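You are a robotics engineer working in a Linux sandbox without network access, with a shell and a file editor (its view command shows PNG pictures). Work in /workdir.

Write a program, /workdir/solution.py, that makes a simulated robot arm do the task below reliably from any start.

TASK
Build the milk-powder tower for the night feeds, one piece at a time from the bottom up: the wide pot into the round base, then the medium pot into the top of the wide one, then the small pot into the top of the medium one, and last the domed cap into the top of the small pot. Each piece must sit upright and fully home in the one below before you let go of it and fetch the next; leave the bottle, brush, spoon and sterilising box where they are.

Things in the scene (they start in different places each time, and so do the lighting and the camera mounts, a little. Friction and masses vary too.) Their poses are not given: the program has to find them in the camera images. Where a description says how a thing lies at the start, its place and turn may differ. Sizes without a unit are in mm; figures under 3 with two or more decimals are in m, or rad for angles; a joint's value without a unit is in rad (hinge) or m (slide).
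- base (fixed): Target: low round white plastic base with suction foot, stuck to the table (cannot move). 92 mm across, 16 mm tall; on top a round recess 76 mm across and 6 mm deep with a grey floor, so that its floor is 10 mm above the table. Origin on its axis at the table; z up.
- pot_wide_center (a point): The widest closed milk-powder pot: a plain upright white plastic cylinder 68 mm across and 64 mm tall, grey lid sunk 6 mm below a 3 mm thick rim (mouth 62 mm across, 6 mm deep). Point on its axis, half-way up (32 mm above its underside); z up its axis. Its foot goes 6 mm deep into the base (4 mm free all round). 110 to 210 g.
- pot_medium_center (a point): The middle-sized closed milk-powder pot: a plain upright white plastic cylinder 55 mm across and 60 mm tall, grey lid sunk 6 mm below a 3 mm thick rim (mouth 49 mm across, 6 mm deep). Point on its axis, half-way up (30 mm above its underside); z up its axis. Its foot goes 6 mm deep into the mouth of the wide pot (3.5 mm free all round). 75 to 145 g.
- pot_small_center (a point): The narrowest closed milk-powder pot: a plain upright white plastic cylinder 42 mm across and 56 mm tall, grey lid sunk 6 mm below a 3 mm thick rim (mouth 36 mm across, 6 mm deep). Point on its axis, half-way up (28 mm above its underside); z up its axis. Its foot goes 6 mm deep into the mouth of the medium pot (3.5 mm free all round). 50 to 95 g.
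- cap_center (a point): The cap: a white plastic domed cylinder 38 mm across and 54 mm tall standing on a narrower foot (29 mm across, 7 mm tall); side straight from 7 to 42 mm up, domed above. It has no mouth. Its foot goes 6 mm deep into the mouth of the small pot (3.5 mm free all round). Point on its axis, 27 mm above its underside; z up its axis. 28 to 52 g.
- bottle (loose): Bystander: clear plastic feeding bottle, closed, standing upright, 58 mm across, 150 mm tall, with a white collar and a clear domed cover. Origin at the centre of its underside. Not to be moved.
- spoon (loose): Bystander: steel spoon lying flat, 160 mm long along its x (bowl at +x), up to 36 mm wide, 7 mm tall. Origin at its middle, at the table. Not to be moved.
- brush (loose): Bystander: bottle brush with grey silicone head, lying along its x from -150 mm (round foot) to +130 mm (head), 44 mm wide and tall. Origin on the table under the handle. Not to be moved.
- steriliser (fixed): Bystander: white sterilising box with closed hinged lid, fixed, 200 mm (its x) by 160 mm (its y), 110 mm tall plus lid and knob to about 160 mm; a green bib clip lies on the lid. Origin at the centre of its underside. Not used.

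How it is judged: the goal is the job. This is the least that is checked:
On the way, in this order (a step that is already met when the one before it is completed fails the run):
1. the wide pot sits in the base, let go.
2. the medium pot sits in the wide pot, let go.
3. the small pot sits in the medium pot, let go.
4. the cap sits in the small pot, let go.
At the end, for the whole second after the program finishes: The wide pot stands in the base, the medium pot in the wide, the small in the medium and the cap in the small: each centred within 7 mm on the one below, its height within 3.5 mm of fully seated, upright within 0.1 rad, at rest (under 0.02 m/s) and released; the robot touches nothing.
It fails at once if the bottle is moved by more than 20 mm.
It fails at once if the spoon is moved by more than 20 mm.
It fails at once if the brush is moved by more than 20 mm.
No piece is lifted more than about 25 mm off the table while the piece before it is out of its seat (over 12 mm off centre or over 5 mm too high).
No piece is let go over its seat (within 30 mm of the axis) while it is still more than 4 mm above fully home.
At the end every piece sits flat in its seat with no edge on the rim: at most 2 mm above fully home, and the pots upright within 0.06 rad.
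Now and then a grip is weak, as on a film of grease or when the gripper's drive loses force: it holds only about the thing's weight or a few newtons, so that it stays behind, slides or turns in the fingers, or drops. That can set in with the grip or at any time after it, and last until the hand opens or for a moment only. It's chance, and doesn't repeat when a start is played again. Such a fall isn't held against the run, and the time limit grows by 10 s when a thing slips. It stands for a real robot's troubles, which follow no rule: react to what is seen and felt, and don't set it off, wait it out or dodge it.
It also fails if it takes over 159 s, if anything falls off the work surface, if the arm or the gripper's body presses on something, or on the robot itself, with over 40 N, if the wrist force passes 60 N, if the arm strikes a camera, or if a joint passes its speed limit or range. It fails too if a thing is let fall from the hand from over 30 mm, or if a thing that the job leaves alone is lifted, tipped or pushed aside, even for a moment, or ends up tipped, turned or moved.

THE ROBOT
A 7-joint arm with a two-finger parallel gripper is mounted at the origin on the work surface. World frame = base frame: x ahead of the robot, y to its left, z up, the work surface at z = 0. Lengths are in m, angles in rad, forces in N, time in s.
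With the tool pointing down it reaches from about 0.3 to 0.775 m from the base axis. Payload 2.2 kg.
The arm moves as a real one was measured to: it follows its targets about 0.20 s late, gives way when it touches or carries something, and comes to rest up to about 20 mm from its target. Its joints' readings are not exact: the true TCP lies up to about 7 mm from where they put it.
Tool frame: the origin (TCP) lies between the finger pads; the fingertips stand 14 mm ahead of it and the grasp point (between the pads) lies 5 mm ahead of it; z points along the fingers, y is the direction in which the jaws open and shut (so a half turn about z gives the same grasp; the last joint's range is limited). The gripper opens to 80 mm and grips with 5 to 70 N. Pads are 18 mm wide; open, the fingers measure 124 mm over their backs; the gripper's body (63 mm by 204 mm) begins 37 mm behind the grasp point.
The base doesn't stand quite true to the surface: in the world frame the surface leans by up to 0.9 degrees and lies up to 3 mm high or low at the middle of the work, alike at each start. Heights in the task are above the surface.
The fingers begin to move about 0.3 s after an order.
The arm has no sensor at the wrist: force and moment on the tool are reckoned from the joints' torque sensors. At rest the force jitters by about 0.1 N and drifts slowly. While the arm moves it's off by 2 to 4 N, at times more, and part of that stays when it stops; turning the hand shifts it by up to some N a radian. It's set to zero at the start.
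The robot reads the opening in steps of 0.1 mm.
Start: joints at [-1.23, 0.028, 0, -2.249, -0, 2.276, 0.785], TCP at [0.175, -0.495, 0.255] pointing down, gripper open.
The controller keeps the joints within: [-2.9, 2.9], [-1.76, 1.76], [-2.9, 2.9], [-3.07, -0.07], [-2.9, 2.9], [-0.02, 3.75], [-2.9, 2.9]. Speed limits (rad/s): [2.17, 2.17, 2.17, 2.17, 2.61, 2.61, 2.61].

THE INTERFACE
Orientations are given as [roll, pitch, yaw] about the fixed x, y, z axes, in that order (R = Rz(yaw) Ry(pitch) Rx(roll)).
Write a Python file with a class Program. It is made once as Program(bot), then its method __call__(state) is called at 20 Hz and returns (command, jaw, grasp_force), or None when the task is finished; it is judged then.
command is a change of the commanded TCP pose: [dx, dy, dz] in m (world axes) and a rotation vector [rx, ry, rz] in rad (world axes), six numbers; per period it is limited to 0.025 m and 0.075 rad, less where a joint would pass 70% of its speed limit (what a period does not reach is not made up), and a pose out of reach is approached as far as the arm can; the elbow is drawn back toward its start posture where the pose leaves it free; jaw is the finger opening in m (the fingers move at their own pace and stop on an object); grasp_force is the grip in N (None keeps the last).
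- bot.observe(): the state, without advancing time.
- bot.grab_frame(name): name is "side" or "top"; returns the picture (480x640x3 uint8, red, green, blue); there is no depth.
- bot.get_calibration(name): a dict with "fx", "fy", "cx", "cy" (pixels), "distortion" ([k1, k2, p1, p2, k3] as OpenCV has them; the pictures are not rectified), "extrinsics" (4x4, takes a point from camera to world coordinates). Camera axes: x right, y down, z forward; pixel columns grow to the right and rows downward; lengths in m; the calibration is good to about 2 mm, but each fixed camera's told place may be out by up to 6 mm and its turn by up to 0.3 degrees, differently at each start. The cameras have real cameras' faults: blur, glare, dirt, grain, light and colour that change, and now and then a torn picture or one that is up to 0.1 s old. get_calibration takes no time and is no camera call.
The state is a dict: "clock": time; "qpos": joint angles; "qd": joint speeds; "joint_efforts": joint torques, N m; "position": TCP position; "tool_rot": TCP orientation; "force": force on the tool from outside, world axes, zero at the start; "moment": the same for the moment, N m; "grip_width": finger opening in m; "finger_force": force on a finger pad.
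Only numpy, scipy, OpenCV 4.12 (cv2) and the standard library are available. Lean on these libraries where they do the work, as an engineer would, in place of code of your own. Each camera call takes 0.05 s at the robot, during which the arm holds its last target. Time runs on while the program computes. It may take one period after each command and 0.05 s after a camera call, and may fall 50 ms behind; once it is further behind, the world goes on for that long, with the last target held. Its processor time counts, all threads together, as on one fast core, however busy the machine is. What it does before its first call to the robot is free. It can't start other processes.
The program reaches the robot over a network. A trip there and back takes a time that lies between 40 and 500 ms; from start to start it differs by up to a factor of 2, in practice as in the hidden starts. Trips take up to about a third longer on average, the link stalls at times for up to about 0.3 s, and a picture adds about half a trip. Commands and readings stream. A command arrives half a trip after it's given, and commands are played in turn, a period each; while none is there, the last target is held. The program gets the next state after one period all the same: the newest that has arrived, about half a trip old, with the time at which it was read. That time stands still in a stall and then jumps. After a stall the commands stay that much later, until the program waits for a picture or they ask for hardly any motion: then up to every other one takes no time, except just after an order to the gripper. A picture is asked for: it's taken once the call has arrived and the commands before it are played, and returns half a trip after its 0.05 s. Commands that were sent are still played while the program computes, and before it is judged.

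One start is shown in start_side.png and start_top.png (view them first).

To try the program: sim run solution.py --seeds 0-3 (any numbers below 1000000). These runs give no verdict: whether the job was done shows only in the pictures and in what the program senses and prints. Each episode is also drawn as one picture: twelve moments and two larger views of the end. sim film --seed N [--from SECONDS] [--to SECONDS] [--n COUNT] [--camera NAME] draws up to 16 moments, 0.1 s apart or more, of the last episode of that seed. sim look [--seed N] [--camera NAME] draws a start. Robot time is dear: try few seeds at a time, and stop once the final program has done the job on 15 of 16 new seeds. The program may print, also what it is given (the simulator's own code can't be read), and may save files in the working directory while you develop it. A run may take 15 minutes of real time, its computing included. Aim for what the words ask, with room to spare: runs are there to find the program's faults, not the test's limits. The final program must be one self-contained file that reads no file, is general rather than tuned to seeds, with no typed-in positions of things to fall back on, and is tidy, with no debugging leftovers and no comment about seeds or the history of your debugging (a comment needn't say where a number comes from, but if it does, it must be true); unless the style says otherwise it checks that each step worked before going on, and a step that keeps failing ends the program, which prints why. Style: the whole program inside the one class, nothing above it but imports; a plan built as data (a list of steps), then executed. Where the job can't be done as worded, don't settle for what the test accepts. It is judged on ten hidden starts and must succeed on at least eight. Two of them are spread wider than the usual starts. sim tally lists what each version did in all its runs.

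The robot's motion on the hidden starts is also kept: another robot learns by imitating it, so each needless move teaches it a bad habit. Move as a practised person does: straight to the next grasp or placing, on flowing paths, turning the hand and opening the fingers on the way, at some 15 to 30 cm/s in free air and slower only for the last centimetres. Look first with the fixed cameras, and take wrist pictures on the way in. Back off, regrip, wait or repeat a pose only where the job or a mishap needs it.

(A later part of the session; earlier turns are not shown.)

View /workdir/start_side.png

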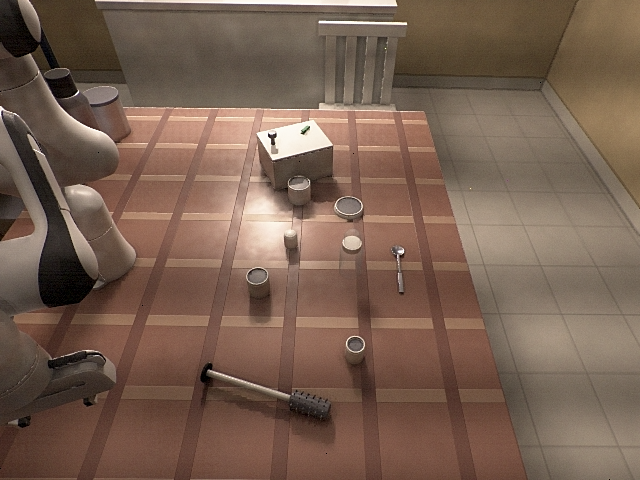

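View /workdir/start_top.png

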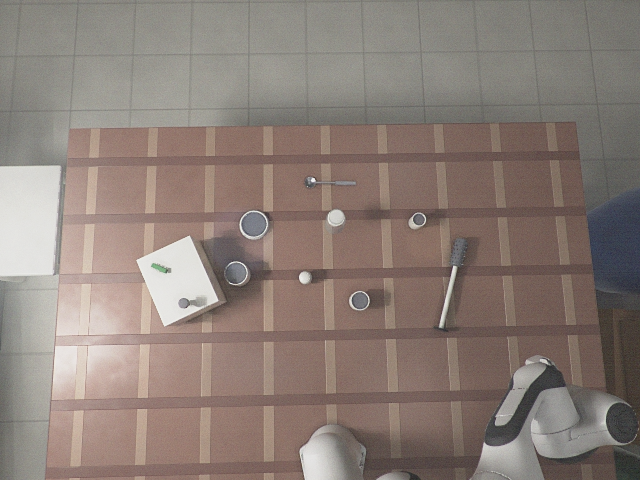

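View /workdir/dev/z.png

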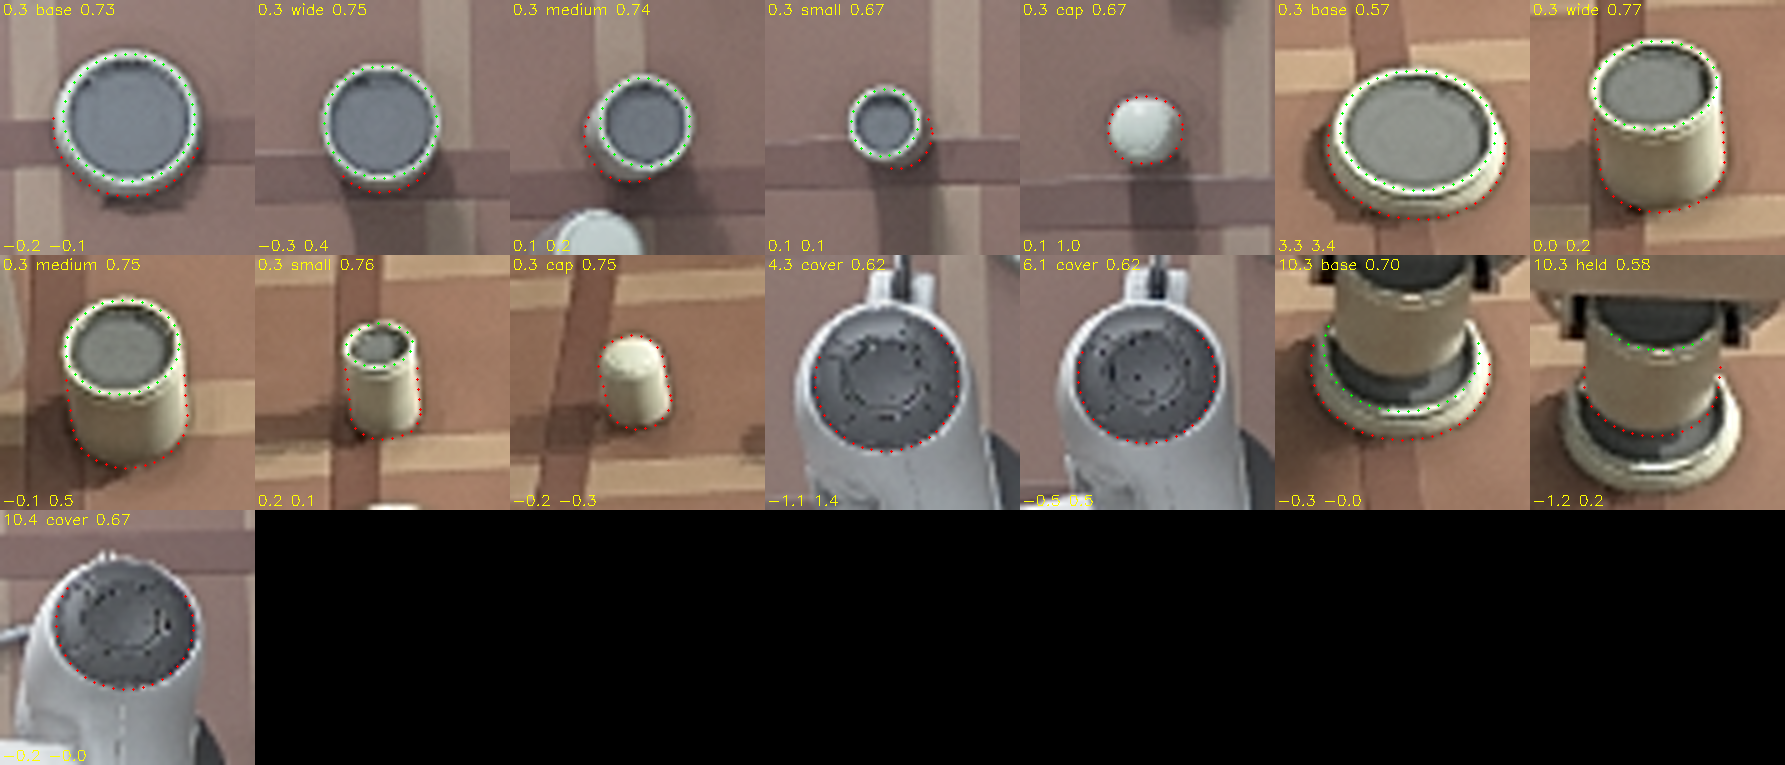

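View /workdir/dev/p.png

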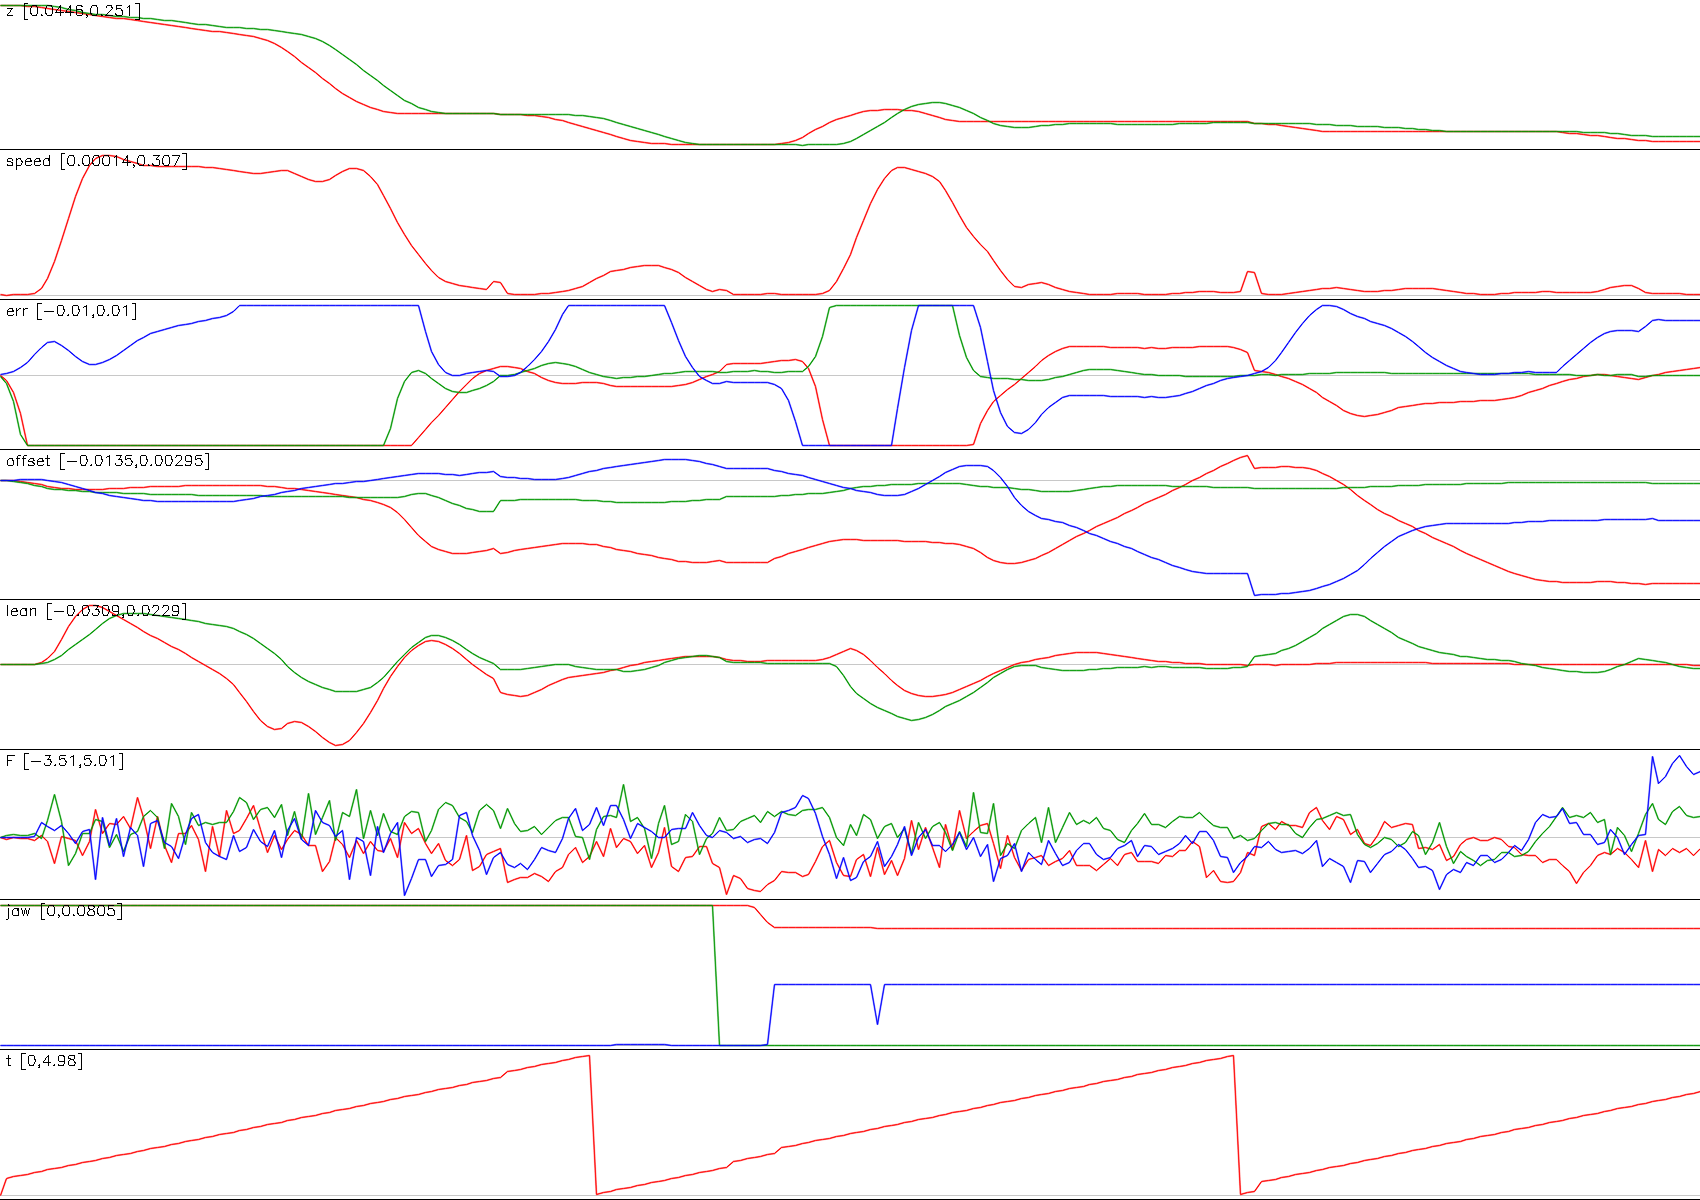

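```bash
cd /workdir/dev; cat > rows.py <<'E'
import pickle,sys,numpy as np
np.set_printoptions(precision=1,suppress=True,linewidth=200)
d=pickle.load(open(f'log/s{sys.argv[1]}.pkl','rb'))
for l in d['L']:
    if float(sys.argv[2])<=l['clock']<=float(sys.argv[3]): print('%.2f'%l['clock'],l['pose'][:3]*1e3,(l['goal']-l['pose'])[:5]*1e3,l['force'],l['moment']*10,'%.1f %.1f'%(l['grip_width']*1e3,l['finger_force']))
E
python3 rows.py 1 5.0 7.8; python3 rows.py 1 12.6 15
python3 -c "
import pickle,cv2,numpy as np
d=pickle.load(open('log/s1.pkl','rb'));P=[p for p in d['P'] if p[0]=='side']
o=[cv2.resize(p[1][y-40:y+40,x-40:x+40,::-1],None,fx=7,fy=7,interpolation=cv2.INTER_CUBIC) for p,(x,y) in zip(P[1:],[(297,235),(363,255),(363,260)])]
cv2.imwrite('z.png',np.hstack(o))"
```

View /workdir/dev/z.png

```text
5.03 [521.6  44.   85.2] [  1.1  -0.  -18.8   3.4   1.9] [-0.3  0.5  1.8] [-0.9  0.2 -0.4] 80.0 0.0
5.08 [521.5  43.7  83.3] [  1.2   0.2 -19.8   3.    2. ] [-1.2  1.3  0.7] [ 0.   0.1 -1.3] 80.0 0.0
5.13 [521.3  43.6  80.9] [  1.5   0.4 -20.5   2.5   2. ] [0.5 1.3 1.9] [-0.8  0.1 -0.1] 80.0 0.0
5.18 [521.1  43.5  78.2] [  1.7   0.4 -20.8   1.8   2.1] [-0.6  1.2  2. ] [-0.5 -1.6 -1.4] 80.0 0.3
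5.23 [521.1  43.5  75.4] [  1.7   0.4 -20.9   1.2   2.6] [-0.1  3.2  1.1] [ 0.4 -0.9 -1.3] 80.0 0.2
5.28 [521.1  43.6  72.5] [  1.6   0.4 -20.7   0.5   2.7] [-0.2  0.9 -0.1] [ 0.6 -1.1 -0.7] 80.0 0.1
5.33 [521.1  43.7  69.4] [  1.6   0.3 -19.8  -0.1   2.3] [-1.   1.2  0.8] [-0.1 -0.3 -1.3] 80.0 0.1
5.38 [521.1  43.8  66.2] [  1.6   0.2 -18.3  -0.6   1.8] [-0.5  0.5  0.6] [-0.  -0.5 -0.7] 80.0 0.1
5.43 [521.1  43.9  63. ] [  1.6   0.1 -16.1  -1.2   1.1] [-1.8 -1.3  0.4] [-0.5  0.  -1.2] 80.0 0.0
5.48 [521.1  44.   59.7] [  1.7  -0.  -13.4  -1.6   0.2] [-0.9  0.8  0. ] [ 0.2 -0.3 -1. ] 80.0 0.0
5.53 [521.1  44.1  56.5] [  1.7  -0.1 -10.5  -2.   -0.6] [ 0.6  1.9 -0. ] [ 0.7 -0.6 -0.3] 80.0 0.0
5.58 [521.1  44.2  53.6] [ 1.6 -0.2 -7.6 -2.4 -1.5] [-1.8 -0.4  0.5] [-0.6  0.3 -1.2] 80.0 0.0
5.63 [521.2  44.3  50.9] [ 1.5 -0.3 -4.9 -2.8 -2.3] [-2.1 -0.2  0.6] [-0.6  0.4 -1.6] 80.0 0.0
5.68 [521.4  44.4  48.7] [ 1.3 -0.4 -2.7 -3.  -2.9] [-1.2  1.4  0.6] [-0.3  0.2 -1.4] 80.0 0.0
5.73 [521.7  44.4  47. ] [ 1.  -0.5 -1.  -3.2 -3.2] [-1.1  1.   1.5] [-1.1  0.5 -1.2] 80.0 0.0
5.78 [522.1  44.4  45.8] [ 0.7 -0.5  0.2 -3.3 -3.4] [-0.6 -1.   0.7] [-0.9  0.1 -0.1] 80.0 0.0
5.83 [522.5  44.4  45.2] [ 0.3 -0.5  0.9 -3.2 -3.3] [-0.5 -0.1  0.1] [-0.1 -0.2 -0.3] 80.0 0.0
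5.88 [522.9  44.4  44.8] [-0.1 -0.4  1.2 -3.  -3.1] [-1.6  0.2 -0. ] [ 0.  -0.1 -1.3] 80.0 0.0
5.93 [523.3  44.4  44.8] [-0.5 -0.4  1.2 -2.7 -2.6] [-1.8  1.2  0.4] [ 0.   0.2 -1.9] 80.0 0.0
5.98 [524.1  44.6  44.8] [-1.6 -0.4  1.  -1.8 -1. ] [-3.5  0.4  0.3] [ 0.   0.5 -2.8] 80.0 0.0
6.18 [524.1  44.7  44.7] [-1.6 -0.4  1.  -1.6 -0.8] [-2.3  0.5 -0.1] [ 0.3  0.2 -2. ] 80.0 0.0
6.23 [524.1  44.7  44.7] [-1.6 -0.5  1.  -1.4 -0.7] [-2.5  1.   0.1] [ 0.3  0.3 -2.3] 80.0 0.0
6.28 [524.2  44.8  44.7] [-1.6 -0.6  1.1 -1.2 -0.7] [-3.1  1.1 -0.3] [ 0.6  0.3 -2.8] 80.0 0.0
6.33 [524.2  44.8  44.7] [-1.7 -0.6  1.1 -1.2 -0.7] [-3.2  1.3 -0.1] [ 0.6  0.3 -2.9] 78.9 0.0
6.38 [524.2  44.8  44.6] [-1.7 -0.5  1.1 -1.3 -0.7] [-3.3  0.9 -0.1] [ 0.4  0.4 -2.9] 75.2 0.0
6.43 [524.3  44.7  44.6] [-1.7 -0.5  1.1 -1.4 -0.4] [-2.9  1.6 -0.4] [ 0.8 -0.1 -3. ] 70.7 0.1
6.48 [524.5  44.6  44.6] [-2.  -0.4  1.3 -1.7 -0.5] [-2.6  1.2  0.3] [ 1.1  0.6 -2.2] 67.6 34.9
6.67 [524.6  44.6  44.6] [-2.1 -0.4  2.  -1.7 -0.4] [-2.1  1.5  1.5] [ 0.   1.1 -1.8] 67.6 34.9
6.72 [524.7  44.7  44.6] [-2.1 -0.4  3.6 -1.6 -0.4] [-2.1  1.4  1.6] [-0.   1.1 -1.8] 67.6 34.9
6.78 [524.7  44.7  44.6] [-2.1 -0.4  6.6 -1.4 -0.4] [-2.2  1.4  1.8] [-0.   1.4 -1.6] 67.6 34.9
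6.83 [524.7  44.7  44.6] [-1.9 -0.6 11.  -1.4 -0.5] [-2.4  1.6  2.5] [ 0.2  1.9 -1.8] 67.6 34.9
6.88 [524.7  44.7  44.6] [-0.9 -1.2 16.5 -1.5 -0.5] [-2.2  1.7  2.4] [ 0.2  1.8 -1.6] 67.6 34.9
6.92 [524.8  44.7  44.6] [ 1.7 -2.7 22.4 -1.7 -0.4] [-1.5  1.7  1.5] [ 0.3  1.1 -1.2] 67.6 34.9
6.97 [524.9  44.7  44.7] [ 6.4 -5.5 28.  -2.1 -0.4] [-0.6  1.8  0. ] [-0.  -0.1 -1. ] 67.6 34.9
7.03 [525.   44.7  44.8] [13.4 -9.6 32.8 -2.8 -0.3] [-0.2  1.2 -1.1] [ 0.1 -0.1 -0.3] 67.6 34.9
7.08 [525.4  44.8  45.5] [ 22.3 -14.9  36.2  -3.9   0.9] [-1.5 -0.  -2.5] [ 0.7  0.1 -0.9] 67.6 34.9
7.12 [526.5  44.6  47.3] [ 32.  -21.   38.   -5.2   4.1] [-2.3 -0.5 -1.2] [-0.5  1.1 -1.1] 67.6 34.9
7.17 [528.5  44.1  50.4] [ 41.6 -27.   38.1  -6.    8.3] [-2.4  0.8 -2.6] [ 1.   0.6 -1.4] 67.6 34.9
7.22 [531.5  42.6  54.6] [ 50.6 -32.3  36.7  -5.5  11. ] [-1.4  0.1 -2.4] [ 1.   0.7 -0.2] 67.6 34.9
7.28 [535.8  40.3  59.8] [ 58.1 -36.8  33.6  -4.   13. ] [-1.   1.4 -1.4] [ 0.8  1.1 -0.3] 67.6 34.9
7.33 [541.9  36.8  65.7] [ 64.  -40.2  29.3  -1.6  14.8] [-2.4  1.1 -1.1] [ 0.8  1.4 -1.1] 67.6 34.9
7.38 [549.6  32.4  72. ] [ 68.4 -42.6  23.9   1.   16.4] [-0.6 -0.1 -0.3] [-0.1  1.   0.6] 67.2 11.8
7.42 [558.4  26.9  78.5] [ 71.8 -44.1  17.9   3.6  17.6] [-2.3  0.7 -1.8] [ 1.1  0.7 -1.5] 67.0 35.0
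7.47 [567.8  20.5  85.3] [ 74.4 -44.6  11.3   6.1  18.7] [-1.4  0.9 -1.1] [ 1.2  0.5 -0.9] 67.0 35.0
7.53 [578.   13.4  91.7] [ 76.2 -44.4   4.8   8.2  20. ] [-2.3 -0.  -0.4] [ 0.2  0.9 -1.4] 67.0 35.0
7.58 [588.6   6.   97.3] [ 76.7 -43.3  -1.1   9.9  20.9] [-1.3  0.6  0.6] [-0.5  0.8 -1. ] 67.0 35.0
7.62 [599.5  -1.5 101.6] [ 75.4 -41.2  -6.4  11.   21.3] [ 1.1 -1.  -1.1] [ 0.5 -0.5  1.3] 67.0 35.0
7.67 [610.5  -9.  104.7] [ 71.6 -37.8 -11.   11.8  21.2] [-0.7  0.9  0. ] [ 0.2  0.4 -0.9] 67.0 35.0
7.72 [621.6 -16.4 106.5] [ 65.4 -33.2 -15.2  12.2  20.3] [ 0.6 -0.1  0.5] [-0.6  0.   0.4] 67.0 35.0
7.78 [632.7 -23.5 107.2] [ 56.9 -27.6 -18.8  12.2  19.2] [-0.6  0.6 -0.5] [ 0.3 -0.1 -1. ] 67.0 35.0
12.62 [690.1 -52.3  64.2] [ 1.2 -0.1 -0.3  0.   1.9] [-1.4  1.3  1.2] [-1.5  0.9 -1.6] 67.0 35.0
12.67 [690.3 -52.3  64.1] [ 0.9 -0.  -1.2  0.1  2.2] [-1.7  1.8  1.8] [-1.8  1.  -2. ] 67.0 35.0
12.72 [690.6 -52.3  64. ] [ 0.7 -0.  -2.1  0.1  2.5] [-2.1  1.2  0.9] [-1.3  0.8 -2.1] 67.0 35.0
12.77 [690.8 -52.3  63.8] [ 0.4  0.  -2.9  0.1  2.7] [-2.8  1.4  0.9] [-1.2  1.2 -2.6] 67.0 35.0
12.82 [691.  -52.3  63.7] [ 0.2  0.  -3.8  0.1  3. ] [-2.1  1.2  0.2] [-0.8  0.7 -2. ] 67.0 35.0
12.87 [691.2 -52.3  63.6] [ 0.1  0.  -4.7  0.2  3.1] [-1.7  1.5  0.2] [-0.7  0.5 -1.9] 67.0 35.0
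12.92 [691.3 -52.3  63.3] [-0.1 -0.  -5.4  0.1  3. ] [-1.1  0.9 -0.4] [-0.1  0.1 -1.2] 67.0 35.0
12.97 [691.3 -52.3  62.8] [-0.   0.  -5.9  0.1  2.5] [-0.9  1.1 -0.3] [-0.3  0.2 -1.1] 67.0 35.0
13.02 [691.3 -52.3  62.1] [ 0.   0.  -6.2  0.   1.9] [-1.  -1.1  0.5] [-1.5  0.5 -0.6] 67.0 35.0
13.07 [691.1 -52.3  61.2] [ 0.2 -0.  -6.3 -0.1  0.9] [-0.7  0.6 -0. ] [-0.7  0.3 -0.8] 67.0 35.0
13.12 [691.  -52.3  60.2] [ 0.3 -0.1 -6.3 -0.2 -0.2] [-0.9  0.1 -1. ] [-0.  -0.  -0.9] 67.0 35.0
13.17 [690.8 -52.3  59.2] [ 0.4 -0.  -6.3 -0.2 -1.2] [-1.4 -0.8 -0.4] [-1.4  0.1 -0.9] 67.0 35.0
13.22 [690.7 -52.5  58.1] [ 0.6  0.2 -6.3  0.  -2.2] [-1.8  0.3  0.1] [-1.   0.6 -1.7] 67.0 35.0
13.27 [691.  -52.5  57.9] [ 0.3  0.2 -7.  -0.  -1.8] [-0.2  1.4  0.2] [-0.3  0.  -0.7] 67.0 35.0
13.32 [691.2 -52.4  57.7] [ 0.1  0.1 -7.9 -0.1 -1.6] [-2.1  2.   4.9] [-0.   2.9 -0.9] 67.0 35.0
13.37 [691.4 -52.4  57.7] [-0.1  0.1 -7.9 -0.1 -1.2] [-0.8  1.1  3.3] [-0.5  1.5 -0.2] 67.0 35.0
13.42 [691.6 -52.4  57.7] [-0.3  0.1 -7.8 -0.  -0.7] [-1.1  0.8  3.7] [-0.9  1.6 -0.4] 67.0 35.0
13.47 [691.8 -52.4  57.7] [-0.5  0.1 -7.8  0.  -0.1] [-0.7  1.6  4.5] [-1.   1.7 -0.3] 67.0 35.0
13.52 [692.  -52.4  57.7] [-0.7  0.1 -7.8  0.1  0.6] [-0.9  1.8  5. ] [-1.   1.9 -0.5] 67.0 35.0
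13.57 [692.1 -52.4  57.6] [-0.9  0.1 -7.7  0.2  1.1] [-0.7  1.3  4.3] [-0.6  1.6 -0.2] 67.0 35.0
13.62 [692.2 -52.4  57.6] [-0.9  0.1 -7.7  0.2  1.4] [-1.1  1.2  3.8] [-0.5  1.7 -0.5] 67.0 35.0
13.67 [692.3 -52.4  57.6] [-1.   0.1 -7.7  0.2  1.6] [-0.7  1.3  4. ] [-0.5  1.6 -0.1] 67.0 35.0
```

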